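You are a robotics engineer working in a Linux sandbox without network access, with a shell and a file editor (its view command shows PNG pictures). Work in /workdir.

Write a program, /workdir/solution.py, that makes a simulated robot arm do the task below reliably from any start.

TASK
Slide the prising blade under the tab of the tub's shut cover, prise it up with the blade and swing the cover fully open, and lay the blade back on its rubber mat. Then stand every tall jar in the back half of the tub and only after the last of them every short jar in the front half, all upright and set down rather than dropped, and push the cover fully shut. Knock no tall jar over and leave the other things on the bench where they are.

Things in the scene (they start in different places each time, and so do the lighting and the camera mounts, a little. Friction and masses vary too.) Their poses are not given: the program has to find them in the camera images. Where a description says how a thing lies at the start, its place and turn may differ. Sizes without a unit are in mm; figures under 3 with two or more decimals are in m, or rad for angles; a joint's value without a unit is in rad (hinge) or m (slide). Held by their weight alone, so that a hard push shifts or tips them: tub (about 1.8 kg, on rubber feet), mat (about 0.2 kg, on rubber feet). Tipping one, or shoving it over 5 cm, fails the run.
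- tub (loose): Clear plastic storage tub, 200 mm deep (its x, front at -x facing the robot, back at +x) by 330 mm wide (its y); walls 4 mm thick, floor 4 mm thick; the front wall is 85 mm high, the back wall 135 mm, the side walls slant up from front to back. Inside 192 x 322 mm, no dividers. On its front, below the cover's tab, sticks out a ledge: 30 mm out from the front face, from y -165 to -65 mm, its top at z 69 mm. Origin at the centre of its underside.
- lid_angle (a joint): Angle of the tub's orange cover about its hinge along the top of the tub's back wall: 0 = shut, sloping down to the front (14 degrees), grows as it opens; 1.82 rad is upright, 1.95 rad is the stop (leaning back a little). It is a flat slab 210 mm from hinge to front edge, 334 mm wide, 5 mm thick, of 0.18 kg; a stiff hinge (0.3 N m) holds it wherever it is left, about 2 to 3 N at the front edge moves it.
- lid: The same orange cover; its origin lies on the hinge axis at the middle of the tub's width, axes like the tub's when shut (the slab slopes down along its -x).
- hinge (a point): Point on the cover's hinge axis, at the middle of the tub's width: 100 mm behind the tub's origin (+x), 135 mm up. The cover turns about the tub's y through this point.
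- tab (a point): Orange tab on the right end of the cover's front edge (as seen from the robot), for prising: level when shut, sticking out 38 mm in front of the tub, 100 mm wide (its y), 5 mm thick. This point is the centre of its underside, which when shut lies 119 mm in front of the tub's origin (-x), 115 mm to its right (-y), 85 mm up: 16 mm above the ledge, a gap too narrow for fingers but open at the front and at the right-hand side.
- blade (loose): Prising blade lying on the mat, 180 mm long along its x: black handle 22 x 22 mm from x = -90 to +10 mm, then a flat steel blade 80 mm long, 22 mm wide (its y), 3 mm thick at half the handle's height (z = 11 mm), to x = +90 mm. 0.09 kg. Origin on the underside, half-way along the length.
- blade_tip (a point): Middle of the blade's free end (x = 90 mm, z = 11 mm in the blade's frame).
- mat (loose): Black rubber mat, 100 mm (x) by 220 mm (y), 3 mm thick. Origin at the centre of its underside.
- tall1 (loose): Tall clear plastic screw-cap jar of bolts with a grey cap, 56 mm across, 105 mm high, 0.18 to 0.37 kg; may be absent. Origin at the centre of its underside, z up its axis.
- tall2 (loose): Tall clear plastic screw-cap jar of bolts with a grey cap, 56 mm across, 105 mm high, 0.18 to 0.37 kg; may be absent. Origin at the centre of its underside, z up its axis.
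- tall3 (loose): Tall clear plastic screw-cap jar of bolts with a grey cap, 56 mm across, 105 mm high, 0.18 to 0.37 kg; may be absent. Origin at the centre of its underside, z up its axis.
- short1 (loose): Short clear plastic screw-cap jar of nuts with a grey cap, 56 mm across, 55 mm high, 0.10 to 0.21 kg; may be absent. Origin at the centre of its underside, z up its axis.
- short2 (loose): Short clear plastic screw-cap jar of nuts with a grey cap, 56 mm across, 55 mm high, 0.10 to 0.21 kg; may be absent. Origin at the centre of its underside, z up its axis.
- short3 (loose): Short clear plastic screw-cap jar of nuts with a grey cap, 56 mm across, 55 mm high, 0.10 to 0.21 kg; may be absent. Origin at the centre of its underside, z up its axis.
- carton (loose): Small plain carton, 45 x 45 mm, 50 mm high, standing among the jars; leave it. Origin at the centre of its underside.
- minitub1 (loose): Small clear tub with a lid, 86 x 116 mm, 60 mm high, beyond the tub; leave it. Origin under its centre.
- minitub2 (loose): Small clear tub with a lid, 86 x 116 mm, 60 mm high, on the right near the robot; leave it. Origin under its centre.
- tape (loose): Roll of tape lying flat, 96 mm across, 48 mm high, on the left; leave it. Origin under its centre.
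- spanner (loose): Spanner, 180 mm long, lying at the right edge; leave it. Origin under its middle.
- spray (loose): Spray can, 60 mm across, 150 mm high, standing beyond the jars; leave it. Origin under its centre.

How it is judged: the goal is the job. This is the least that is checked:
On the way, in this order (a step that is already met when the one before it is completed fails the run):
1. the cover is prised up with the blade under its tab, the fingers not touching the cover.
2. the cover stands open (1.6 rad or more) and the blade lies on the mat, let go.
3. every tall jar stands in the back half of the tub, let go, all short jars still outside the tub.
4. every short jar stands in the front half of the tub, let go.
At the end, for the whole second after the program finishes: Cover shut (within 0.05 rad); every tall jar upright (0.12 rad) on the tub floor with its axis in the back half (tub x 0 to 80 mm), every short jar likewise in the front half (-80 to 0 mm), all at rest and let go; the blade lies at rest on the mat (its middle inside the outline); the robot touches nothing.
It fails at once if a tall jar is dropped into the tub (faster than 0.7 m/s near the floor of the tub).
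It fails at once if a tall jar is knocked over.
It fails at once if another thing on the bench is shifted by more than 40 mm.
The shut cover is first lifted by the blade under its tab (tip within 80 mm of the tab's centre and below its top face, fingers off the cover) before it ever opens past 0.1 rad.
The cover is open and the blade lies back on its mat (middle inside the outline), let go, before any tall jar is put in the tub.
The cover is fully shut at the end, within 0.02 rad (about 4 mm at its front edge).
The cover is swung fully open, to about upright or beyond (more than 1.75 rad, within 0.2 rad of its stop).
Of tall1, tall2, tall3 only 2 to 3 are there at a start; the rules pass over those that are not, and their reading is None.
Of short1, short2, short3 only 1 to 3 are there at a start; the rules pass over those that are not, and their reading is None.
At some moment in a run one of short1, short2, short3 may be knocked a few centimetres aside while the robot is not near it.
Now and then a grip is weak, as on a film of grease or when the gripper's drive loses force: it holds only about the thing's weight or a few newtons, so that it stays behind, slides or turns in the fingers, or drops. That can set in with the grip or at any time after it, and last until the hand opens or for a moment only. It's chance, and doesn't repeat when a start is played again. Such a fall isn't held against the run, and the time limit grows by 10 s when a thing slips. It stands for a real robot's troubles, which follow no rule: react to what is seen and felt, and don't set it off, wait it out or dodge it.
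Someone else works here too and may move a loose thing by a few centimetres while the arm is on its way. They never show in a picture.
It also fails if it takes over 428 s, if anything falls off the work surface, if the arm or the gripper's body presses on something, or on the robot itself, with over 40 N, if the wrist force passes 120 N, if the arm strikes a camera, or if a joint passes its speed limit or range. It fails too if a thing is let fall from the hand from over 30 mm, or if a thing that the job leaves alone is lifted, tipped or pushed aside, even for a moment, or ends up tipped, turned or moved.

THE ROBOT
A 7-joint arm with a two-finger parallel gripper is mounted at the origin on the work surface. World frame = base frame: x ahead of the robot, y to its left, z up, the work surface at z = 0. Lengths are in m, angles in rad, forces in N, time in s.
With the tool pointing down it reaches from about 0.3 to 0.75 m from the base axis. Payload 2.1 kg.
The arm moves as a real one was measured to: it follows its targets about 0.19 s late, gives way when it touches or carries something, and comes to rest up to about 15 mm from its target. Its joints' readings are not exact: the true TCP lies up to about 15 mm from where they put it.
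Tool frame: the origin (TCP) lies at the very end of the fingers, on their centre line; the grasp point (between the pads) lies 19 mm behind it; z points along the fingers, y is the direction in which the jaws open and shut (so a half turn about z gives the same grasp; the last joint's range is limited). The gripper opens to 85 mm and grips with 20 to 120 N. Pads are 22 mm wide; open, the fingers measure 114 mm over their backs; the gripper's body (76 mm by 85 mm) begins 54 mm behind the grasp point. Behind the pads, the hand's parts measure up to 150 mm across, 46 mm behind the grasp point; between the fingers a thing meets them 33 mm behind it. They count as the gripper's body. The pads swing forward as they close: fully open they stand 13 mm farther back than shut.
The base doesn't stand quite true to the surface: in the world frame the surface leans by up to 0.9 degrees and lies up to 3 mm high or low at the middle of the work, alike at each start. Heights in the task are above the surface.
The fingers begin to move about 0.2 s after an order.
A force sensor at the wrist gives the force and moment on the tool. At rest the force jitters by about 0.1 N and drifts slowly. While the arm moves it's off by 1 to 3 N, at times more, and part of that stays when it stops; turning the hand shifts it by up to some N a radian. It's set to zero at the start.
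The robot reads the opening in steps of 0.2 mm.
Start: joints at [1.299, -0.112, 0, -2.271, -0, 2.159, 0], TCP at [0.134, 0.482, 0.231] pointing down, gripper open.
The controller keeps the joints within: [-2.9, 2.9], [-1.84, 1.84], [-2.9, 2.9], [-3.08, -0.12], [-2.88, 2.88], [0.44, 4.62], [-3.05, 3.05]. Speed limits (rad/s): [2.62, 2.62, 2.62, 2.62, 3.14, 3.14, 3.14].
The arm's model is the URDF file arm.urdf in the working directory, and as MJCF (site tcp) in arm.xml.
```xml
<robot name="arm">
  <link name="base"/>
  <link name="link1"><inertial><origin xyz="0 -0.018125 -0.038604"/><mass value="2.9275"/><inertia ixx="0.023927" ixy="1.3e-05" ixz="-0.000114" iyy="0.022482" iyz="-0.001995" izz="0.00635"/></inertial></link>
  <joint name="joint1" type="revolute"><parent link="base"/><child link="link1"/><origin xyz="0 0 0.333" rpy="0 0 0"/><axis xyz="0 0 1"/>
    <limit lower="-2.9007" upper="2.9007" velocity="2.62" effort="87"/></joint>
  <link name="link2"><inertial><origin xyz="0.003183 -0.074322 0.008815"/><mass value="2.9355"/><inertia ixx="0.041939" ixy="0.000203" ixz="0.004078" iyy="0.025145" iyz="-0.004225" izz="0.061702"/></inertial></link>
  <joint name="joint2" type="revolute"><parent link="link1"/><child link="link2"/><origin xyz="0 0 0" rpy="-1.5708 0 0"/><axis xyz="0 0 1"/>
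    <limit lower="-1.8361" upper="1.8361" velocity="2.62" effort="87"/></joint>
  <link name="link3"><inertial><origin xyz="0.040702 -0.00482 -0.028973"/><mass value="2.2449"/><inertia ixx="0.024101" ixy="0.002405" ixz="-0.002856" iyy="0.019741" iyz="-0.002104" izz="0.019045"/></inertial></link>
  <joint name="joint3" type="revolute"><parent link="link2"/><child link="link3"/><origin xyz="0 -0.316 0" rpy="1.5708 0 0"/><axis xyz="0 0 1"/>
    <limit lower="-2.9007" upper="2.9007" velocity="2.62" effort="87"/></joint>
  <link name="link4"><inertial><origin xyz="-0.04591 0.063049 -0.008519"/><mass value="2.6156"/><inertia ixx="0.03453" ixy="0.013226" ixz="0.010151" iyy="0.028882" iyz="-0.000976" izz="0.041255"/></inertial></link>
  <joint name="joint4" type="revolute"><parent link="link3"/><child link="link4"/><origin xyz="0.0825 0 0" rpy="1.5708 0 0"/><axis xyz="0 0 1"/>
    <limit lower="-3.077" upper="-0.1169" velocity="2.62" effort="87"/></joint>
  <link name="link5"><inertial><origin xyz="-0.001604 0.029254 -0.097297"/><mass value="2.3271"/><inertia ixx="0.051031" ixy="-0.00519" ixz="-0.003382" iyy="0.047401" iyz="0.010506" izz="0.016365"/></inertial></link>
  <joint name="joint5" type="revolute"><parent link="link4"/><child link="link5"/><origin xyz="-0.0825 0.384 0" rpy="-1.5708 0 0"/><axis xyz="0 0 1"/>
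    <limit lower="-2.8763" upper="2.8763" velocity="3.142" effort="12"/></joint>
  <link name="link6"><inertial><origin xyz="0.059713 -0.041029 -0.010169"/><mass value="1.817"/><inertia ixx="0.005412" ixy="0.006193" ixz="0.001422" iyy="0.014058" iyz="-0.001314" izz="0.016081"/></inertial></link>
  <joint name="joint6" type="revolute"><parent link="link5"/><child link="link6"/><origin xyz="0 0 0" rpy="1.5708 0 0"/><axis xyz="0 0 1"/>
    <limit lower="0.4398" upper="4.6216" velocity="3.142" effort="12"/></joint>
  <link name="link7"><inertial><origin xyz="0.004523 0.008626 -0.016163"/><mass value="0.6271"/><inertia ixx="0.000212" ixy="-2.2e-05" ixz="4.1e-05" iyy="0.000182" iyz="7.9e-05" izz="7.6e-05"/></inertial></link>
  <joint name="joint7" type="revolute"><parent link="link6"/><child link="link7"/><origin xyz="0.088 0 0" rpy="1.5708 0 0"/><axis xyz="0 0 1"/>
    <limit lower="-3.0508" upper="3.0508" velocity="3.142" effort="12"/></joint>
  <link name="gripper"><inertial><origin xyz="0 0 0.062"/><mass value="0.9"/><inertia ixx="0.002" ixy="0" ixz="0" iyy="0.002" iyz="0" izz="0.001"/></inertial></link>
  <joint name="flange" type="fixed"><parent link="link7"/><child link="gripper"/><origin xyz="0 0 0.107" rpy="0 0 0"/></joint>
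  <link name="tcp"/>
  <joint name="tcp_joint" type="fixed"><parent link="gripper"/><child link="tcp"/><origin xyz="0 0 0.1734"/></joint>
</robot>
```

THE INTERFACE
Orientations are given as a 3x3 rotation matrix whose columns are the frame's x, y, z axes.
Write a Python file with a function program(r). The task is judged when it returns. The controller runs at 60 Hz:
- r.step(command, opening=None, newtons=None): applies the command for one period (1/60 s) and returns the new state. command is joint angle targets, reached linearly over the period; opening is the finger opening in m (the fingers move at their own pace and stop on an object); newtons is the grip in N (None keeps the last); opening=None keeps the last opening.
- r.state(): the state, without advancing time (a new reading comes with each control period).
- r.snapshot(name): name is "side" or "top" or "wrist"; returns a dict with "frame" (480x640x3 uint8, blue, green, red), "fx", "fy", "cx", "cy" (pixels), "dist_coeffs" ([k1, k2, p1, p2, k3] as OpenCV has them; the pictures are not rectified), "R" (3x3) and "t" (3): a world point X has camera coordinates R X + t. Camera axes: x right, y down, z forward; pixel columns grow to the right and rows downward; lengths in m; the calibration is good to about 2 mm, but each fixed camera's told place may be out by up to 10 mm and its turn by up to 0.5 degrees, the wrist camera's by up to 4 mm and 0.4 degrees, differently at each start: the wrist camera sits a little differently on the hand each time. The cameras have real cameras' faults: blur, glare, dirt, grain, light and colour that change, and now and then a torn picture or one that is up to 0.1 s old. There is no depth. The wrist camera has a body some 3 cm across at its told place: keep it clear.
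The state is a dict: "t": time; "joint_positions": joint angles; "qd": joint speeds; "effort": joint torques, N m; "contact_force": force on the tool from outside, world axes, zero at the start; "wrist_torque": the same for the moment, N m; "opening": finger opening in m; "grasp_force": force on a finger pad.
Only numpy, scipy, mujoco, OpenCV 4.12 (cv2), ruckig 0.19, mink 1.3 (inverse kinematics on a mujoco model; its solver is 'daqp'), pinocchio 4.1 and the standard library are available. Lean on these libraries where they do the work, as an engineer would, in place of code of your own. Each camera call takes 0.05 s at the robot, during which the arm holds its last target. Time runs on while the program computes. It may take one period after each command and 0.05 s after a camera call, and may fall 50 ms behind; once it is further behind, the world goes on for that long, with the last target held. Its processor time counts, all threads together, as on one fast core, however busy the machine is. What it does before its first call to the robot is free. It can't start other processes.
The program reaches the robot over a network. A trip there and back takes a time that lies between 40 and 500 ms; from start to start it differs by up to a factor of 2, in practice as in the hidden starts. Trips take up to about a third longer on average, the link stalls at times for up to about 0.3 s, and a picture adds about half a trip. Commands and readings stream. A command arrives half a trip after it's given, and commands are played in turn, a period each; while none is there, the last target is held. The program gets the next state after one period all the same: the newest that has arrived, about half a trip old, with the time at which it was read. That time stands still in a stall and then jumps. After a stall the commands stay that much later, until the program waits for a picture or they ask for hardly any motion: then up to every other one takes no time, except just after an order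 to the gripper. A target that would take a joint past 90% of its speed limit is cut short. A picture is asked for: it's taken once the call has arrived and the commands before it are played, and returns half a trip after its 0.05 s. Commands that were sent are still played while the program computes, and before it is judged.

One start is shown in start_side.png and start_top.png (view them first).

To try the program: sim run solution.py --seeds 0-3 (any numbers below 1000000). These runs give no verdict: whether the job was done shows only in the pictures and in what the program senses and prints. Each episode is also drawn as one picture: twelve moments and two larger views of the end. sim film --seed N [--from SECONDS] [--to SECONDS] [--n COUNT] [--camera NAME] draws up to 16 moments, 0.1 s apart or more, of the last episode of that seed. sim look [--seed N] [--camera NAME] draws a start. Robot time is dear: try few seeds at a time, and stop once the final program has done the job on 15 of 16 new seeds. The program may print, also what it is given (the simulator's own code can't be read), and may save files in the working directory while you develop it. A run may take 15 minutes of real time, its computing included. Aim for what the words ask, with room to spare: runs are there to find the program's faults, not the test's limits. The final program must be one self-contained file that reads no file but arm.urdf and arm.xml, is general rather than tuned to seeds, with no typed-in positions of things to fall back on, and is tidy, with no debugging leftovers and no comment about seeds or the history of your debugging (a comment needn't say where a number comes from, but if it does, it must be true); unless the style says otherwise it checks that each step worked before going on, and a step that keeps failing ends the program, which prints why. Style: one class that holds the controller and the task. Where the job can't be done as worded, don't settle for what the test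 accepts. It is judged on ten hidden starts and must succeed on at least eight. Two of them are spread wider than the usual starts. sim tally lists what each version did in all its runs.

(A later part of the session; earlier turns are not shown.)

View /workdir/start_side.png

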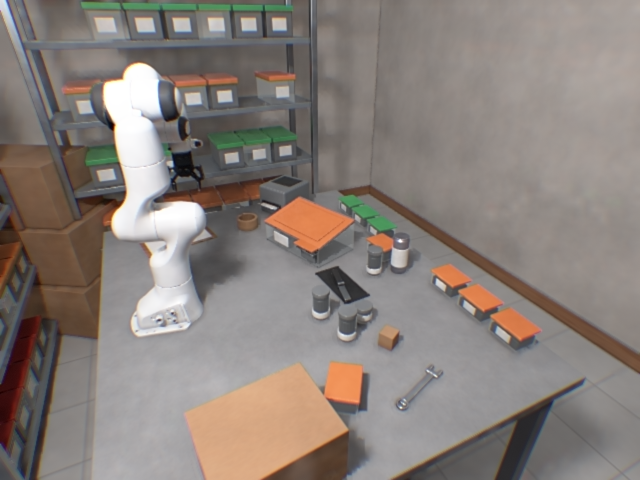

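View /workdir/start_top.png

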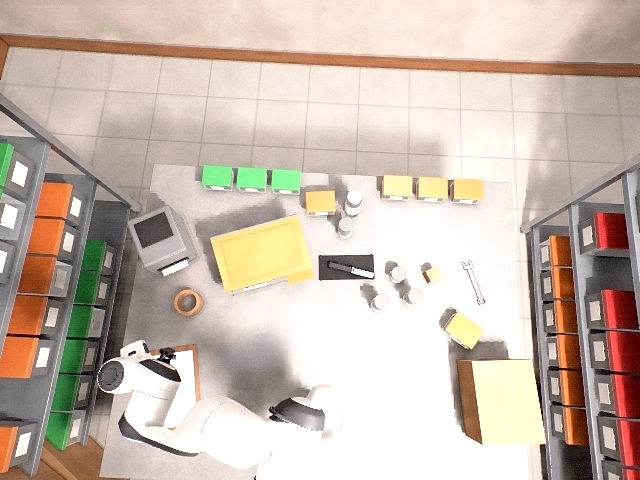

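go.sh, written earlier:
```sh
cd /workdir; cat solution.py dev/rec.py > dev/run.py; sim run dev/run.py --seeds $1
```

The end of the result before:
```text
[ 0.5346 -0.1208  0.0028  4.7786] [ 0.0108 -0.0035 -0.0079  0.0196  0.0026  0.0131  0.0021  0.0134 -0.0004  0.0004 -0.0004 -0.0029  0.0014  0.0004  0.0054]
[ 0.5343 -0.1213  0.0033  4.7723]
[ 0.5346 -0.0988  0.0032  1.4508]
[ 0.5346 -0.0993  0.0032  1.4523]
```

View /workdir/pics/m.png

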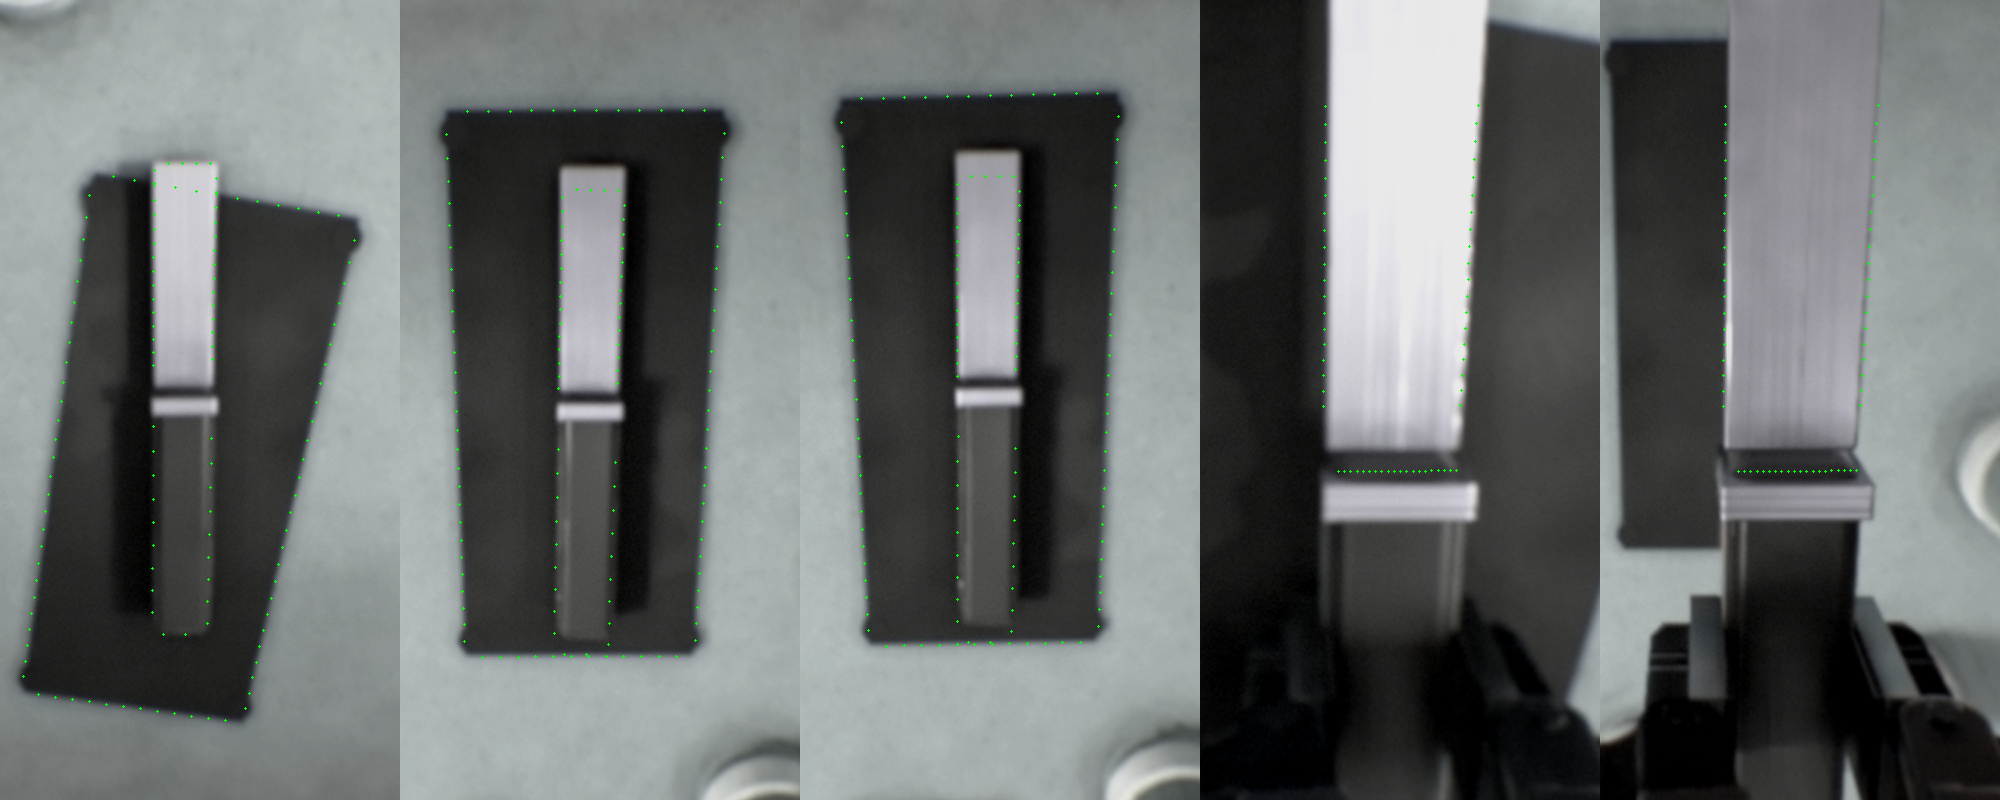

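```bash
cd /workdir; python - <<'E'
s=open('solution.py').read()
def between(a,b,new):
    global s
    i=s.index(a); j=s.index(b,i); s=s[:i]+new+s[j:]
between('STEEL_CORNERS =','COVER_CORNERS =','''STEEL_CORNERS = rectangle(0.014, 0.09, 0.011, 0.0125)
HANDLE_CORNERS = rectangle(0.0, -0.09, 0.011, 0.021)
STEEL_SIDES = np.concatenate([edges(STEEL_CORNERS[:2], 0.0025), edges(STEEL_CORNERS[2:], 0.0025)])
COLLAR_EDGES = np.concatenate([edges([(x, -0.01, 0.022), (x, 0.01, 0.022)], 0.0015) for x in (0.0025, 0.008)])
HELD_EDGES = np.concatenate([STEEL_SIDES[STEEL_SIDES[:, 0, 0] < 0.065], COLLAR_EDGES])
BLADE_EDGES = np.concatenate([STEEL_SIDES, edges(STEEL_CORNERS[1:3], 0.001), COLLAR_EDGES, edges(HANDLE_CORNERS, 0.005)])
''')
open('solution.py','w').write(s)
E
cat > dev/t7.py <<'E'
from off import *
import solution as S
ims=[]
for k,I,H in ((0,(11,17),(12,)),(1,(11,17,19),(12,16)),(2,(11,),(12,)),(4,(11,13),(12,16))):
  T,V,P=replay(k); T.say=print
  for i in I:
    b=find_blade([V[i]],T.mat,.05,MAT_TOP); 
    f=fit_outline([V[i]],lambda p,_:placed(b,COLLAR_EDGES+np.repeat([[p[0],0,0],[p[1],0,0]],len(COLLAR_EDGES)//2,0)[:,None]),[0,0],[.003,.003],(3,2))
    print(k,i,b,f); ims.append(draw(V[i],[placed(b,BLADE_EDGES[::2,0])])[:800,600:800])
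  for i in H:
    T.state=P[i]['state'];T.blade_is_firm(V[i])
cv2.imwrite('pics/m.png',np.hstack(ims))
E
python dev/t7.py
```

View /workdir/pics/m.png

```text
0 11 [ 0.5386 -0.0705  0.0028  4.1447] (array([ 0.0007, -0.    ]), np.float64(0.609770994919997))
0 17 [ 0.556  -0.0568  0.0033  1.4632] (array([-0.0009,  0.0001]), np.float64(1.0))
# in hand [ 0.0016 -0.0009 -0.0016  0.0201] 0.8867156866824988 99.91002202033997
1 11 [ 0.5343 -0.1213  0.0035  4.7727] (array([-0.0005,  0.0001]), np.float64(1.0))
1 17 [ 0.5364 -0.0916  0.004   1.4719] (array([-0.0007, -0.0002]), np.float64(1.0))
1 19 [ 0.5355 -0.0915  0.0039  1.4546] (array([-0.0008, -0.0002]), np.float64(1.0))
# in hand [-0.0001 -0.0005  0.0003  0.0109] 1.0 99.50887084007263
# in hand [ 0.     -0.0002 -0.0003 -0.0002] 1.0 99.32000398635864
2 11 [ 0.4992 -0.098   0.0035  1.1834] (array([-0.0005,  0.0001]), np.float64(1.0))
# in hand [-0.0005  0.     -0.0012  0.0298] 1.0 99.39790964126587
4 11 [ 0.4601 -0.1127  0.0043  1.6371] (array([-0.0008, -0.    ]), np.float64(1.0))
4 13 [ 0.4627 -0.1133  0.0044  1.6317] (array([-0.0007, -0.0002]), np.float64(1.0))
# in hand [-0.0047  0.0006 -0.0046  0.112 ] 0.8046210317900686 3.1804946064949036
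the blade has slipped
# in hand [-0.0005  0.0001  0.0001  0.0051] 0.9545454545454546 99.694504737854
```

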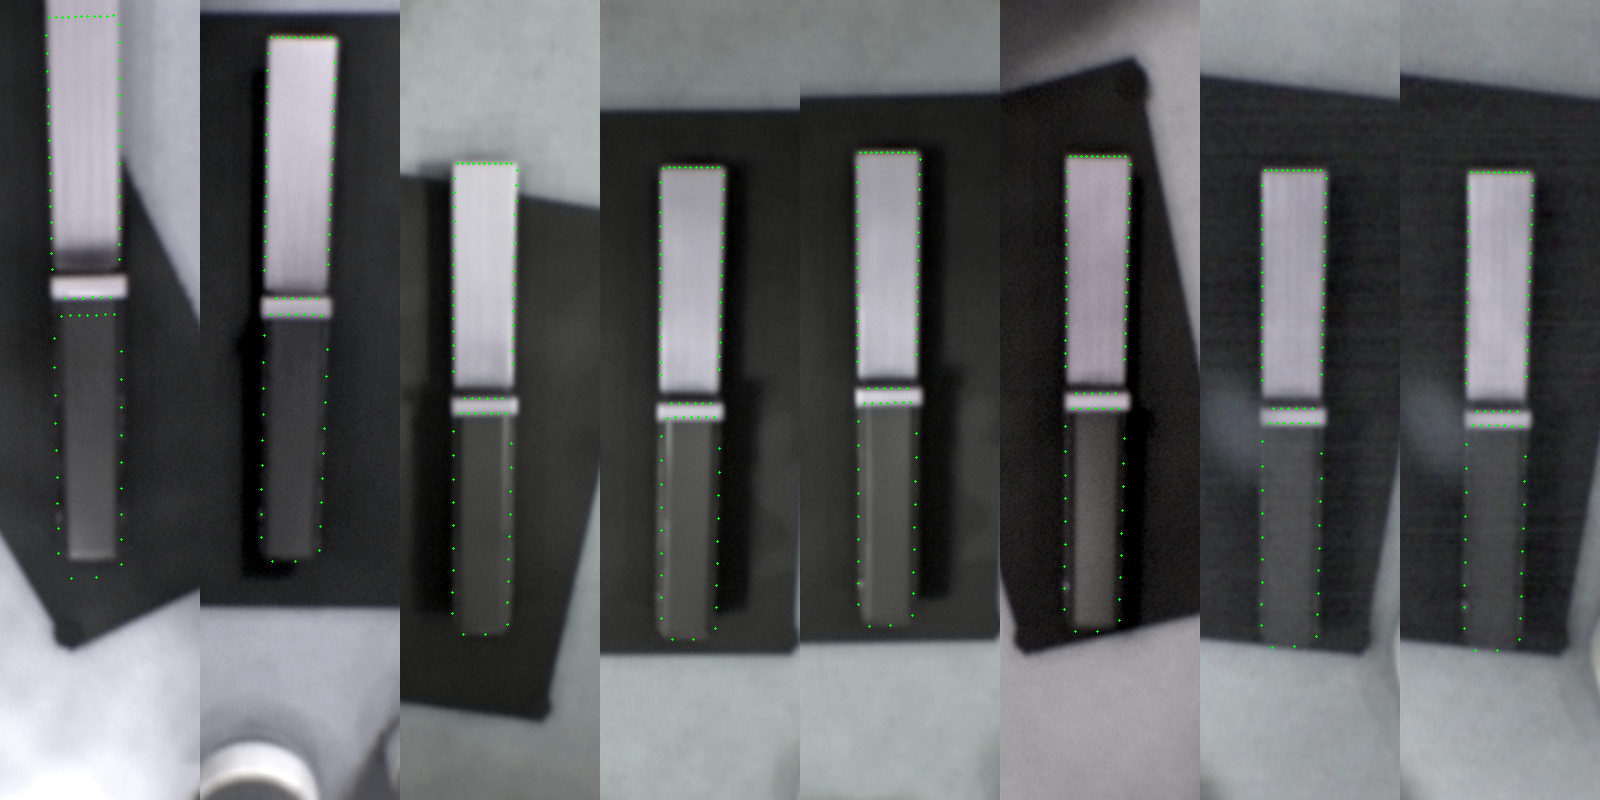

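```bash
cd /workdir; python - <<'E'
import pickle,numpy as np
L,_=pickle.load(open('data/r1.pkl','rb')); k=(L[:,0]>111)&(L[:,0]<127)&(L[:,22]<90); print(np.round(L[k][::10,[0,22]],1).tolist())
s=open('solution.py').read()
def rep(a,b):
    global s
    assert s.count(a)==1,(a,s.count(a))
    s=s.replace(a,b)
def between(a,b,new):
    global s
    i=s.index(a); j=s.index(b,i); s=s[:i]+new+s[j:]
rep('[(315, 0), (440, 0), (440, 480), (315, 480)]','[(322, 0), (430, 0), (430, 480), (322, 480)]')
rep('(x, 0.01, 0.022)], 0.0015) for x in (0.0025, 0.008)','(x, 0.01, 0.022)], 0.0015) for x in (0.002, 0.008)')
rep('''        self.goal = goal
        self.state = self.robot.step(target, opening=self.opening, newtons=self.newtons)
''','''        self.goal = goal
        if self.weight and self.grip_is_weak() and self.newtons > LEAST_GRIP:
            self.newtons = MOST_GRIP
        self.state = self.robot.step(target, opening=self.opening, newtons=self.newtons)

    def grip_is_weak(self):
        return self.state["grasp_force"] < 0.5 * self.newtons

    def holds(self, width):
        return abs(self.state["opening"] - width) < 0.006
''')
rep('''    def holds(self, width):
        return abs(self.state["opening"] - width) < 0.006

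    def spot_blade''','''    def spot_blade''')
rep('PAD_CENTRE = 0.019\n','PAD_CENTRE = 0.019\nLEAST_GRIP, MOST_GRIP = 20, 120\n')
rep('''        self.spot_blade()
        grasp = hand''','''        grasp = hand''')
rep('''        self.move((at_height(grasp, 0.025), SLOW))
        return True''','''        self.move((at_height(grasp, 0.025), SLOW), stop=self.grip_is_weak)
        return True''')
rep('''self.holds(BLADE_WIDTH) and self.state["grasp_force"] > 0.5 * self.newtons
                and support''','''self.holds(BLADE_WIDTH) and not self.grip_is_weak()
                and support''')
rep('''        Gives up, clear of the cover, as soon as something is amiss."""''','''        Gives up, clear of the cover, as soon as something is amiss. Tells whether it got to the tub."""''')
between('''        if not self.blade_is_firm(self.look(BLADE_SHADE)):
            return
''','        slant = max(','''        if not self.blade_is_firm(self.look(BLADE_SHADE)):
            return False
        self.rise(0.18)
        for x, y in ((-0.205, 0.0), (-0.225, -0.04), (-0.19, 0.04)):
            self.move((pose((x, y, max(0.26, under[2] + 0.06)), 1.5), FAST))
            view = self.look(BLADE_SHADE)
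            if not self.blade_is_firm(view):
                return False
            if self.measure_tub(view) or self.cover_angle > 0.8:
                break
        else:
            self.say("the tub cannot be made out")
            return True
''')
rep('''                self.say("the tab is not where it was seen")
                return
''','''                self.say("the tab is not where it was seen")
                return True
''')
rep('''0, 0], MEDIUM))

    def lay_blade''','''0, 0], MEDIUM))
        return True

    def lay_blade''')
between('    def lay_blade','    # ------------------------------------------------------------ the jars','''    def lay_blade(self):
        """Lays the held blade down, letting it turn level if it hangs askew.

        It goes along the middle of the mat, or back where it was if it has hardly been lifted from there."""
        def release_pose():
            return hand_pose(placed(self.blade, BLADE_GRIP), self.blade[3] + np.pi)

        def aim_at_mat():
            ways = [self.mat + (0, 0, MAT_TOP, turn) for turn in (np.pi / 2, -np.pi / 2)]
            self.blade = min(ways, key=lambda way: abs(hand_pose(way[:3], way[3] + np.pi)[3] - self.pose_at()[3]))

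        if self.holds(BLADE_WIDTH) and self.tool()[0][2] > 0.05:
            self.rise(0.24)
            aim_at_mat()
            self.move((at_height(release_pose(), 0.24), FAST))
            view = self.look(BLADE_SHADE)
            self.measure_mat(view)
            aim_at_mat()
            self.move((at_height(release_pose(), 0.03 if self.blade_is_firm(view) else 0.15), 0.15))
            self.settle(0.003)
        if self.holds(BLADE_WIDTH):
            release = release_pose()
            touched = self.move((at_height(release, min(0.016, self.pose_at(self.goal)[2])), 0.04), (release - (0, 0, 0.012, 0, 0), CREEP),
                                stop=self.feeler(UP, 2.0), learn=False)
            height, length = self.tool()[0][2] - release[2], BLADE_TIP[0] - BLADE_GRIP[0]
            self.say(f"# laid {touched} {self.pose_at() - release}")
            if height > 0.006:
                self.newtons = LEAST_GRIP
                arc = [release + np.r_[rot_z(self.blade[3]) @ (1 - np.cos(a), 0, np.sin(a)) * length, 0, 0]
                       for a in np.linspace(np.arcsin(min(height / length, 0.98)), -0.03, 8)]
                self.move((self.pose_at(self.goal) + (0, 0, 0.008, 0, 0), SLOW), (arc[0] + (0, 0, 0.008, 0, 0), MEDIUM))
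                self.move(*[(p, SLOW) for p in arc], stop=self.feeler(UP, 15), learn=False)
        elif self.tool()[0][2] > 0.05:
            self.say("the blade has dropped")
            self.blade = None
        self.weight = 0
        self.grip(0.044)
        here = self.pose_at(self.goal)
        self.move((here + (0, 0, 0.02, 0, 0), SLOW), (at_height(here, max(0.19, here[2] + 0.02)), 0.2))

    def open_cover(self):
        """Opens the cover with the blade and leaves the blade on its mat."""
        self.spot_blade()
        for _ in range(TRIES + 3):
            if not self.pick_blade():
                self.say("the blade was missed")
                self.spot_blade()
                continue
            if self.cover_angle < FULLY_OPEN:
                tried = self.prise()
            else:
                tried = False
                self.rise(0.1)
            self.lay_blade()
            self.spot_blade()
            self.say(f"# blade on mat at {local(self.mat, self.blade[:3])}")
            if tried:
                self.inspect_cover(COVER_STOP)
                self.move((self.over_tub((-0.06, -0.2, 0.32)), FAST))
            if self.cover_angle >= FULLY_OPEN and np.all(np.abs(local(self.mat, self.blade[:3])[:2]) < (0.035, 0.07)):
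                return
            if tried:
                self.spot_blade()
        raise RuntimeError("the cover could not be opened and the blade laid back")

''')
rep('''    def inspect_cover(self):
        """Looks down on the tub to measure its pose and its cover's angle."""
        self.opening = OPEN
''','''    def inspect_cover(self, expected):
        """Looks down on the tub to measure its pose and its cover's angle."""
        self.opening, self.cover_angle = OPEN, expected
''')
rep('''self.over_tub((x, y, 0.44), 0.25 if self.cover_angle > 0.5 else 0.12)''','''self.over_tub((x, y, 0.44), 0.25) if expected > 0.5 else self.over_tub((x - 0.03, y, 0.42), 0.08)''')
rep('''        self.inspect_cover()
        for _''','''        self.inspect_cover(self.cover_angle)
        for _''')
rep('''                self.cover_angle = 0.0
            self.inspect_cover()''','''                self.cover_angle = 0.0
            self.inspect_cover(self.cover_angle)''')
between('''        if not self.move((grasp, 0.07), stop''','''    def set_down_jar''','''        if self.move((grasp, 0.07), stop=self.feeler(UP, 5)):
            self.say("the fingers met something")
            return None
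        self.say(f"# at {self.pose_at() - grasp}")
        opening = self.opening
        self.grip(0, 80)
        if self.holds(JAR_WIDTH):
            self.weight = JAR_WEIGHT[jar.height]
            if not self.move((grasp + (0, 0, 0.015, 0, 0), SLOW), (grasp + (0, 0, 0.05, 0, 0), 0.1), stop=self.grip_is_weak):
                self.caps = [cap for cap in self.caps if cap is not jar]
                return grasp
            if self.holds(JAR_WIDTH):
                self.move((grasp, SLOW), stop=self.feeler(UP, 4), learn=False)
        self.say("the grip on the jar is no good")
        self.weight = 0
        self.grip(opening)
        return None

    def carry_jar(self, grasp):
        """Brings the held jar over the tub, which is measured again; False if the jar is lost."""
        lift = grasp[2] + 0.140
        self.move((at_height(grasp, lift + 0.005), 0.2), (self.over_tub((-0.04, -0.26, lift), grasp[4]), FAST),
                  (self.over_tub((-0.04, -0.1, 0.21), 0.2), FAST), (self.over_tub((0.02, 0, 0.225), 0.28), 0.2))
        for y in (0.05, -0.05, None):
            if self.measure_tub(self.look(JAR_SHADE)) or not self.holds(JAR_WIDTH):
                return self.holds(JAR_WIDTH)
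            if y is None:
                raise RuntimeError("the tub cannot be made out")
            self.move((self.over_tub((0.02, y, 0.27), 0.36), 0.2))

''')
rep('self.carry_jar(height, grasp)','self.carry_jar(grasp)')
open('solution.py','w').write(s)
E
cat > dev/grips.py <<'E'
import pickle,numpy as np,sys
for k in sys.argv[1:]:
    L,_=pickle.load(open(f'data/r{k}.pkl','rb')); t,w,f=L[:,0],L[:,21],L[:,22]
    on=(f>.3)&(w>.01); idx=np.where(np.diff(on.astype(int))==1)[0]; end=np.where(np.diff(on.astype(int))==-1)[0]; n=0
    for a,b in zip(idx,end):
        if t[b]-t[a]>.25:
            n+=1; low=np.where(f[a+6:b-4]<70)[0]
            if len(low): i=a+6+low[0]; print(k,'grip',round(t[a],1),'-',round(t[b],1),'w',round(w[a+6],3),'weak after',round(t[i]-t[a],1),[int(x) for x in f[i:b:10][:25]],'then w',round(w[min(b+20,len(w)-1)],3))
    print(k,n,'grips')
E
sh dev/go.sh 7-10 > log1.txt; cat log1.txt
```

```text
[[124.5, 60.1], [124.6, 10.4], [124.8, 8.2], [125.0, 9.8], [125.1, 13.4], [125.3, 10.4], [125.5, 10.3], [125.6, 10.3], [125.8, 10.3], [125.9, 10.3], [126.1, 10.3], [126.3, 7.3], [126.4, 10.3], [126.6, 10.4], [126.8, 9.9], [127.0, 10.2]]
seed 7: ran (255.98 s, 7.18 s of it while the program computed)
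  peaks (forces smoothed over 0.04 s; joint_speed as a share of its limit): {'wrist_N': 20.99, 'joint_speed': 0.45}; upsets: ['short1 knocked at 40.2 s']
  printed:
      22.6 s  found 3 tall and 2 short jars
      29.5 s  # mat [-0.0002  0.0008  0.0001  0.0035] 0.9487179487179487
      29.5 s  # blade [ 0.5505 -0.0675  0.004   1.5852] clearance 0.02546373987537004
      34.2 s  # at [ 0.0004 -0.      0.0019  0.0005 -0.0006]
      36.1 s  # in hand [ 0.0007  0.0002 -0.0003  0.0048] 1.0 6.264651417732239
      36.1 s  the blade has slipped
      37.7 s  # laid True [ 0.0021 -0.0004 -0.0017  0.0002  0.0007]
      42.0 s  # mat [0.0002 0.     0.0001 0.0003] 0.9487179487179487
      42.0 s  # blade on mat at [ 0.0102 -0.0076  0.0033]
      42.0 s  # blade [ 0.554  -0.0743  0.0033  1.5947] clearance 0.018405781801253657
      47.1 s  # at [ 0.0004  0.      0.001  -0.0001 -0.0014]
      50.5 s  # in hand [ 0.0011  0.0001 -0.0003  0.006 ] 0.818592476122307 100.25315523147583
      54.1 s  # in hand [-0.0004 -0.0006 -0.0018  0.0378] 0.8552606178052498 100.03796696662903
      54.1 s  # tub [ 0.0018  0.0012  0.     -0.0046] 0.0017535920304466166
      54.1 s  # slant 0.8000000000000003 0.027999999999999997
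      58.6 s  # touch True 0.0013011919898042734
      64.7 s  # inserted [-0.114  -0.1251  0.0767]
      68.0 s  # in hand [ 0.0003 -0.0003 -0.001   0.0279] 0.7739130655924479 99.67375159263611
      71.8 s  # in hand [ 0.0006  0.0002 -0.0008  0.019 ] 0.8133648959073153 99.77412700653076
      76.0 s  # in hand [-0.0002  0.     -0.0009  0.0351] 0.7545507604425604 100.18095016479492
      76.0 s  # swung [ 0.1221 -0.125   0.347 ] [ 0.1309 -0.125   0.3468]
      79.0 s  # mat [ 0.0001  0.     -0.      0.0039] 0.9444444444444444
      79.0 s  # in hand [ 0.0002 -0.0002 -0.0013  0.0274] 0.8308805985884233 99.97206687927246
      83.4 s  # laid True [ 0.0007  0.0002  0.0014 -0.0008 -0.0009]
      87.7 s  # mat [ 0.0001 -0.0001  0.     -0.0028] 0.9487179487179487
      87.7 s  # blade on mat at [0.0015 0.0068 0.0038]
      91.6 s  # tub [-0.0013  0.0021  0.      0.004 ] 1.9287966157905359
      91.6 s  the cover stands at 1.93 rad
      95.9 s  # sees [(array([-0.0009, -0.0012, -0.0019]), 1.48), (array([ 0.0151,  0.0538, -0.0501]), 1.31)]
      98.4 s  # sees [(array([-0.0001,  0.0013,  0.0019]), 1.71), (array([ 0.0165,  0.0539, -0.0502]), 1.42)]
      98.4 s  # jar [ 0.5555 -0.3297  0.105 ] room 0.018 opening 0.084 turn -0.8981520095746616
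     100.4 s  # close [(array([ 0.0002,  0.0001, -0.0007]), 1.75)]
     102.6 s  # at [-0.0003  0.0003  0.0014 -0.0002 -0.0004]
     111.2 s  # tub [ 0.0021 -0.0027  0.     -0.0016] 1.9284936756079152
     117.3 s  # down [ 0.0016  0.0011  0.0052 -0.      0.0076] 0.0543
     121.2 s  # placed [(array([0.0481, 0.0862, 0.1093]), 1.27)]
     125.1 s  # sees [(array([-0.0012,  0.0001, -0.0001]), 1.78), (array([-0.0893, -0.1242, -0.0503]), 1.48)]
     125.1 s  # jar [ 0.6594 -0.1524  0.1049] room 0.018 opening 0.084 turn 0.00018724718721840894
     127.4 s  # close [(array([ 0.0002,  0.0003, -0.0005]), 1.81)]
     129.7 s  # at [-0.0005  0.0006  0.0009  0.0003 -0.0006]
     137.8 s  # tub [-0.0002 -0.0002  0.      0.0019] 1.9288388099192002
     144.1 s  # down [ 0.0016  0.0005  0.003  -0.0001  0.0072] 0.054481
     147.9 s  # placed [(array([ 0.0497, -0.0862,  0.111 ]), 1.5)]
     151.4 s  # sees [(array([ 0.1166, -0.0506, -0.0506]), 1.68), (array([-0.0001,  0.0001, -0.001 ]), 1.54)]
     151.4 s  # jar [ 0.4552 -0.2259  0.104 ] room 0.018 opening 0.084 turn -0.0001542812405833094
     153.4 s  # close [(array([ 0.0006,  0.0002, -0.0003]), 1.58)]
     155.7 s  # at [-0.0004  0.0007  0.0008  0.0004 -0.0001]
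     162.2 s  # tub [ 0.     -0.0005  0.      0.0031] 1.9285323554282026
     168.2 s  # down [ 0.0018  0.0008  0.0039 -0.0002  0.0084] 0.054481
     172.1 s  # placed [(array([0.0501, 0.0003, 0.1106]), 1.5)]
     173.4 s  3 tall jars are stowed
     176.0 s  # sees [(array([-0.0442, -0.0198, -0.0005]), 1.14)]
     177.8 s  # sees [(array([ 0.0014,  0.0009, -0.0014]), 1.45)]
     177.8 s  # jar [ 0.5718 -0.2771  0.0532] room 0.018 opening 0.084 turn -0.0023100857598128965
     180.4 s  # close [(array([ 0.    ,  0.0002, -0.0003]), 1.44)]
     182.6 s  # at [ 0.0001  0.0001  0.0011 -0.     -0.0002]
     191.0 s  # tub [ 0.0002  0.0006  0.     -0.0027] 1.9287584431714548
     197.0 s  # down [ 0.0021  0.0013  0.0045 -0.0003  0.0058] 0.054119
     201.1 s  # placed [(array([-0.0451,  0.0866,  0.062 ]), 1.36)]
     205.7 s  # sees [(array([-0.0002,  0.0002, -0.0013]), 1.46)]
     205.7 s  # jar [ 0.3921 -0.4074  0.0537] room 0.012999999999999994 opening 0.084 turn -1.0499581600762118
     208.3 s  # close [(array([0.    , 0.0007, 0.0001]), 1.63)]
     210.5 s  # at [ 0.0002 -0.0001  0.0013 -0.0003 -0.0002]
     217.7 s  # tub [-0.0007  0.0001  0.      0.0006] 1.9287688647164856
     223.6 s  # down [ 0.0021  0.0007  0.0043 -0.0001  0.0053] 0.054119
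     227.6 s  # placed [(array([-0.0449, -0.0866,  0.0612]), 1.39)]
     237.1 s  2 short jars are stowed
     241.2 s  # tub [-0.0024  0.003   0.     -0.0014] 1.9303497537217171
     241.2 s  the cover stands at 1.93 rad
     251.9 s  # pressed 0.0030235280251530022
     254.4 s  # tub [ 0.0009 -0.0034  0.     -0.001 ] 0
     254.4 s  the cover stands at 0.00 rad
     254.4 s  done
    saved 8
seed 8: ran (243.8 s, 6.42 s of it while the program computed)
  peaks (forces smoothed over 0.04 s; joint_speed as a share of its limit): {'wrist_N': 20.71, 'joint_speed': 0.45}; upsets: ['short2 knocked at 17.2 s', 'tub was moved 16 mm at 100.4 s']
  printed:
      23.3 s  found 3 tall and 1 short jars
      30.3 s  # mat [0.0007 0.0004 0.     0.0004] 0.9487179487179487
      30.3 s  # blade [ 0.4484 -0.2058  0.0036  1.2569] clearance 0.008455098636955583
      35.0 s  # at [ 0.0006  0.      0.0016 -0.0013 -0.0012]
      38.4 s  # in hand [ 0.0002 -0.0005 -0.0006  0.0101] 0.9242424242424242 101.16417288780212
      41.9 s  # in hand [-0.0011 -0.0007 -0.0018  0.0385] 0.9545454545454546 101.00549697875977
      41.9 s  # tub [ 0.0019  0.0009  0.     -0.0058] 0.0008224220151653952
      41.9 s  # slant 0.6000000000000001 0.03
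      46.4 s  # touch True 0.0016327464001988923
      52.3 s  # inserted [-0.1142 -0.1251  0.0769]
      55.7 s  # in hand [-0.0006 -0.0005 -0.0014  0.018 ] 0.9242424242424242 100.77753067016602
      59.7 s  # in hand [-0.0008 -0.0007 -0.0016  0.017 ] 0.9090909090909091 100.79617381095886
      63.8 s  # in hand [-0.     -0.0004 -0.0002  0.0144] 0.7878787878787878 101.09039068222046
      63.8 s  # swung [ 0.1233 -0.1254  0.346 ] [ 0.1309 -0.125   0.3468]
      67.4 s  # mat [ 0.     -0.0004 -0.     -0.0006] 0.9428571428571428
      67.4 s  # in hand [-0.0008 -0.0007 -0.0006  0.0449] 0.9696969696969697 100.99478602409363
      71.8 s  # laid True [ 0.001   0.0001  0.0022 -0.0015 -0.0005]
      76.1 s  # mat [ 0.      0.0003 -0.      0.0012] 0.9487179487179487
      76.1 s  # blade on mat at [ 0.0015 -0.0002  0.0039]
      80.3 s  # tub [-0.0019 -0.0014  0.      0.008 ] 1.9626214348729338
      80.3 s  the cover stands at 1.96 rad
      84.4 s  # sees [(array([ 0.0869,  0.1131, -0.0501]), 1.62), (array([-0.0002,  0.0002, -0.0011]), 1.6)]
      84.4 s  # jar [ 0.5627 -0.3284  0.1039] room 0.018 opening 0.084 turn -0.5977308283720719
      86.7 s  # close [(array([0.0001, 0.0014, 0.0021]), 1.46)]
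      89.0 s  # at [-0.0004  0.0003  0.0013 -0.0002 -0.0004]
      97.6 s  # tub [ 0.0011  0.0015  0.     -0.0007] 1.962319445690483
     103.6 s  # down [ 0.0015  0.0005  0.0033 -0.0001  0.0049] 0.054481
     107.5 s  # placed [(array([0.0493, 0.0852, 0.1101]), 1.66)]
     112.1 s  # sees [(array([ 0.0003,  0.0007, -0.0004]), 1.53), (array([ 0.0936, -0.0221,  0.0004]), 1.13)]
     112.1 s  # jar [ 0.3968 -0.3959  0.1046] room 0.018 opening 0.084 turn -0.0012210095550924116
     114.5 s  # close [(array([-0.    ,  0.0001,  0.0004]), 1.68)]
     116.7 s  # at [-0.0004  0.0008  0.0009  0.0002 -0.0001]
     125.9 s  the tub has been moved
     125.9 s  # tub [ 0.0093  0.0124  0.     -0.0006] 1.9609222544360572
     132.1 s  # down [ 0.0014  0.0002  0.0031 -0.0001  0.0048] 0.054481
     136.0 s  # placed [(array([ 0.0484, -0.0877,  0.1099]), 1.15)]
     140.0 s  # sees [(array([ 0.0003, -0.0006, -0.0009]), 1.78)]
     140.0 s  # jar [ 0.4905 -0.4193  0.1046] room 0.018 opening 0.084 turn -1.0457083351190322
     142.3 s  # close [(array([0.0001, 0.0001, 0.0001]), 1.7)]
     144.6 s  # at [-0.0004  0.0005  0.0012 -0.0001 -0.0002]
     151.8 s  # tub [-0.0003  0.002   0.      0.0004] 1.9622915200746
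     157.7 s  # down [ 0.0014  0.0001  0.0032 -0.      0.0045] 0.054481
     161.6 s  # placed [(array([ 0.0493, -0.001 ,  0.1081]), 1.32)]
     162.9 s  3 tall jars are stowed
     165.1 s  # sees [(array([-0.001 , -0.0008,  0.0005]), 1.4), (array([-0.047 ,  0.0328, -0.0002]), 1.29)]
     165.1 s  # jar [ 0.6488 -0.2164  0.0554] room 0.017930044418023185 opening 0.084 turn 0.0016435787908362087
     167.4 s  # close [(array([ 0.0006,  0.0009, -0.0005]), 1.7)]
     169.7 s  # at [-0.0001  0.0002  0.001   0.0001 -0.0003]
     177.8 s  # tub [ 0.     -0.0013  0.     -0.0004] 1.9621007879456358
     184.0 s  # down [ 0.0014  0.0005  0.0024 -0.0005  0.0034] 0.054119
     188.2 s  # placed [(array([-0.0436,  0.0858,  0.0591]), 1.6)]
     191.8 s  # sees [(array([ 0.0008, -0.0007,  0.0012]), 1.4)]
     191.8 s  # jar [ 0.6036 -0.1834  0.0559] room 0.018 opening 0.084 turn 0.3006289422570708
     194.1 s  # close [(array([-0.0001,  0.0006, -0.0002]), 1.63)]
     196.3 s  # at [ 0.0002  0.0004  0.0013 -0.0008  0.0001]
     204.5 s  # tub [ 0.0001 -0.0001  0.      0.0005] 1.9620873335347144
     211.0 s  # down [0.0013 0.0002 0.0024 0.0001 0.0029] 0.054119
     215.1 s  # placed [(array([-0.0443, -0.0866,  0.0592]), 1.61)]
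     224.5 s  2 short jars are stowed
     228.4 s  # tub [-0.0009 -0.0017  0.      0.0001] 1.962505351009512
     228.4 s  the cover stands at 1.96 rad
     239.8 s  # pressed 0.0013839227720830322
     242.3 s  # tub [-0.0003  0.0006  0.     -0.0013] 0
     242.3 s  the cover stands at 0.00 rad
     242.3 s  done
    saved 7
seed 9: ran (187.04 s, 6.2 s of it while the program computed)
  peaks (forces smoothed over 0.04 s; joint_speed as a share of its limit): {'wrist_N': 20.29, 'joint_speed': 0.45}; upsets: ['short1 knocked at 49.2 s', 'tub was moved 22 mm at 92.3 s']
  printed:
      20.9 s  found 2 tall and 1 short jars
      26.3 s  # mat [ 0.0011 -0.0015  0.      0.0007] 0.9487179487179487
      26.3 s  # blade [ 0.4747 -0.0628  0.0035  4.9885] clearance 0.03
      30.8 s  # at [0.0005 0.0001 0.0012 0.0004 0.0001]
      33.6 s  # in hand [-0.0003 -0.0011 -0.002   0.018 ] 0.9393939393939394 99.54209446907043
      38.6 s  # in hand [-0.0017 -0.0017 -0.0031  0.0667] 0.8787027416807233 99.21539068222046
      38.6 s  # tub [ 0.003  -0.0008  0.     -0.0133] 0.002110337211353503
      38.6 s  # slant 0.6000000000000001 0.03
      42.8 s  # touch True 0.001869968945689901
      48.3 s  # inserted [-0.1143 -0.125   0.0768]
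      51.4 s  # in hand [-0.0012 -0.0014 -0.0028  0.0556] 0.9545454545454546 98.97791147232056
      55.0 s  # in hand [-0.0013 -0.0012 -0.0032  0.0486] 0.9848484848484849 99.10216927528381
      58.8 s  # in hand [-0.0004 -0.0009 -0.0017  0.0371] 0.9393939393939394 99.40852403640747
      58.8 s  # swung [ 0.1232 -0.1259  0.3474] [ 0.1309 -0.125   0.3468]
      62.0 s  # mat [-0.0005  0.0019 -0.      0.0017] 0.9428571428571428
      62.0 s  # in hand [-0.0008 -0.0013 -0.0016  0.0553] 0.9848484848484849 99.33866143226624
      66.1 s  # laid True [ 0.0006 -0.0002  0.0019 -0.     -0.0001]
      70.0 s  # mat [ 0.0002 -0.0002 -0.0003 -0.003 ] 0.9487179487179487
      70.0 s  # blade on mat at [-0.0007  0.001   0.0031]
      74.1 s  # tub [-0.0027  0.0018  0.      0.0099] 1.9594886823314706
      74.1 s  the cover stands at 1.96 rad
      78.4 s  # sees [(array([ 0.0003, -0.0014, -0.0011]), 1.38), (array([ 0.0862,  0.0536, -0.0495]), 1.24)]
      78.4 s  # jar [ 0.3584 -0.3266  0.1039] room 0.018 opening 0.084 turn 0.001651161420585967
      80.2 s  # close [(array([ 0.0004, -0.    , -0.0006]), 1.55)]
      82.3 s  # at [-0.0001  0.0005  0.0008  0.0002 -0.0006]
      89.1 s  # tub [ 0.0023  0.0007  0.     -0.0024] 1.9588474885288414
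      95.3 s  # down [0.0013 0.0008 0.0051 0.0001 0.007 ] 0.0543
      98.9 s  # placed [(array([0.0507, 0.0865, 0.1104]), 1.38)]
     103.3 s  # sees [(array([-0.0003, -0.0014, -0.    ]), 1.48)]
     103.3 s  # jar [ 0.5378 -0.3405  0.105 ] room 0.018 opening 0.084 turn 0.0020572353583766523
     105.4 s  # close [(array([-0.0001, -0.0003, -0.0002]), 1.62)]
     107.5 s  # at [-0.0004  0.0005  0.0009  0.0004 -0.0006]
     114.2 s  the tub has been moved
     114.2 s  # tub [-0.0059 -0.0209  0.     -0.0006] 1.9580565394719391
     119.8 s  # down [0.0014 0.0007 0.0036 0.0008 0.0079] 0.0543
     123.4 s  # placed [(array([ 0.0513, -0.0854,  0.1092]), 1.69)]
     132.5 s  2 tall jars are stowed
     135.0 s  # sees [(array([-0.0002, -0.0016, -0.0017]), 1.27)]
     135.0 s  # jar [ 0.4448 -0.2717  0.0536] room 0.018 opening 0.084 turn 1.2027673227302373
     137.0 s  # close [(array([-0.0006, -0.0034,  0.0016]), 0.94)]
     139.1 s  # at [ 0.0006 -0.0002  0.001   0.0002 -0.0001]
     145.6 s  # tub [ 0.0009 -0.0004  0.      0.    ] 1.9589474624298115
     152.2 s  # down [ 0.0016  0.0011  0.0041 -0.0001  0.0037] 0.054119
     156.0 s  # placed [(array([-0.0433,  0.0872,  0.0584]), 1.65)]
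     160.0 s  # sees []
     168.4 s  1 short jars are stowed
     172.4 s  # tub [-0.0022 -0.0013  0.      0.0017] 1.9585030646319108
     172.4 s  the cover stands at 1.96 rad
     183.2 s  # pressed 0.0007088207457631307
     185.5 s  # tub [-0.0008 -0.0009  0.      0.0051] 0.008029139781159813
     185.5 s  the cover stands at 0.01 rad
     185.5 s  done
    saved 5
seed 10: ran (231.97 s, 6.62 s of it while the program computed)
  peaks (forces smoothed over 0.04 s; joint_speed as a share of its limit): {'wrist_N': 21.19, 'joint_speed': 0.45}; upsets: ['short1 knocked at 17.9 s']
  printed:
      22.6 s  found 2 tall and 2 short jars
      29.4 s  # mat [ 0.0008  0.0002 -0.0003  0.0013] 0.9487179487179487
      29.4 s  # blade [ 0.5265 -0.1155  0.0035  1.5324] clearance 0.011281282096997969
      34.2 s  # at [ 0.0006 -0.0001  0.0018  0.0003 -0.0003]
      37.5 s  # in hand [-0.0004 -0.0001 -0.0012  0.0038] 1.0 99.73769545555115
      41.4 s  # in hand [ 0.0005  0.0001 -0.0003 -0.0135] 0.9696969696969697 99.55878496170044
      41.4 s  # tub [ 0.0029 -0.0012  0.     -0.0087] 0.001722719145477083
      41.4 s  # slant 0.9000000000000001 0.026999999999999996
      45.9 s  # touch True 0.0009527920236327425
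      51.9 s  # inserted [-0.114  -0.125   0.0769]
      55.3 s  # in hand [-0.0032 -0.0005 -0.0041  0.0565] 0.9090909090909091 99.22577619552612
      59.3 s  # in hand [-0.0026 -0.0002 -0.0033  0.0431] 0.9242424242424242 99.37407374382019
      63.4 s  # in hand [-0.0007 -0.     -0.0014  0.0018] 0.8636363636363636 99.67008948326111
      63.4 s  # swung [ 0.1219 -0.1252  0.347 ] [ 0.1309 -0.125   0.3468]
      66.7 s  # mat [ 0.0002  0.     -0.0001  0.0013] 0.9459459459459459
      66.7 s  # in hand [-0.0008 -0.0004 -0.0018  0.009 ] 1.0 99.54135060310364
      71.1 s  # laid True [ 0.0008  0.0001  0.0023 -0.0004  0.0001]
      75.3 s  # mat [-0.0001 -0.0002 -0.0003 -0.0014] 0.9487179487179487
      75.3 s  # blade on mat at [0.0005 0.0003 0.0038]
      79.5 s  # tub [-0.0035  0.0018  0.      0.0042] 1.9598939930234511
      79.5 s  the cover stands at 1.96 rad
      84.0 s  # sees [(array([ 0.0002, -0.0015, -0.0016]), 1.55), (array([0.0242, 0.1242, 0.0004]), 1.42), (array([ 0.1188, -0.1231, -0.0511]), 1.36)]
      84.0 s  # jar [ 0.3837 -0.362   0.1034] room 0.018 opening 0.084 turn 0.0018438058912516597
      86.3 s  # close [(array([-0.0003, -0.0001,  0.0004]), 1.49)]
      88.6 s  # at [-0.0004  0.0007  0.0008  0.0002 -0.0005]
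      99.6 s  # tub [ 0.0027  0.001   0.     -0.0047] 1.959502452711878
     105.9 s  # down [0.0017 0.0008 0.0055 0.0001 0.0071] 0.0543
     109.8 s  # placed [(array([0.0486, 0.0869, 0.1106]), 1.2)]
     113.9 s  # sees [(array([ 0.0006,  0.0004, -0.0014]), 1.66)]
     113.9 s  # jar [ 0.4083 -0.2358  0.104 ] room 0.018 opening 0.084 turn -0.0014216299816839362
     116.1 s  # close [(array([ 0.0001, -0.0001,  0.0002]), 1.76)]
     118.4 s  # at [-0.0006  0.0007  0.0006  0.0003 -0.0004]
     128.8 s  # tub [ 0.0002 -0.0005  0.      0.0017] 1.95945463791627
     134.8 s  # down [0.0021 0.0007 0.0042 0.0001 0.0072] 0.054481
     138.7 s  # placed [(array([ 0.0513, -0.0852,  0.1091]), 1.61)]
     148.4 s  2 tall jars are stowed
     151.0 s  # sees [(array([-0.0008, -0.0003,  0.0006]), 1.41)]
     151.0 s  # jar [ 0.5007 -0.4823  0.0564] room 0.018 opening 0.084 turn 0.0011342680334220923
     153.6 s  # close [(array([ 0.0012, -0.0023, -0.0008]), 1.35)]
     155.8 s  # at [ 0.      0.0001  0.0011 -0.     -0.0002]
     165.1 s  # tub [0.0001 0.0005 0.     0.0023] 1.9598534735506221
     171.1 s  # down [ 0.0014  0.0008  0.0044 -0.0011  0.0034] 0.053938
     175.3 s  # placed [(array([-0.0423,  0.0868,  0.0611]), 1.45)]
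     179.2 s  # sees [(array([ 0.0011, -0.0004, -0.0019]), 1.52)]
     179.2 s  # jar [ 0.6606 -0.1348  0.0558] room 0.018 opening 0.084 turn 0.0003232704392213126
     182.0 s  # close [(array([-0.    , -0.0009,  0.    ]), 1.62)]
     184.2 s  # at [ 0.0001  0.0002  0.0012  0.0001 -0.0002]
     192.5 s  # tub [-0.     -0.0004  0.      0.0009] 1.9598376139478433
     198.9 s  # down [ 0.0019  0.0007  0.002  -0.0006  0.0048] 0.054119
     203.0 s  # placed [(array([-0.0445, -0.0857,  0.0609]), 1.45)]
     212.7 s  2 short jars are stowed
     216.8 s  # tub [-0.003  -0.0003  0.     -0.002 ] 1.9593994131781485
     216.8 s  the cover stands at 1.96 rad
     227.8 s  # pressed 0.0013532142824799337
     230.4 s  # tub [ 0.0007 -0.0015  0.      0.0067] 0.0017596845084138677
     230.4 s  the cover stands at 0.00 rad
     230.4 s  done
    saved 6
seed 7 drawn, picture: /workdir/pics/film_17_7.png
seed 8 drawn, picture: /workdir/pics/film_17_8.png
seed 9 drawn, picture: /workdir/pics/film_17_9.png
seed 10 drawn, picture: /workdir/pics/film_17_10.png
4 run
```

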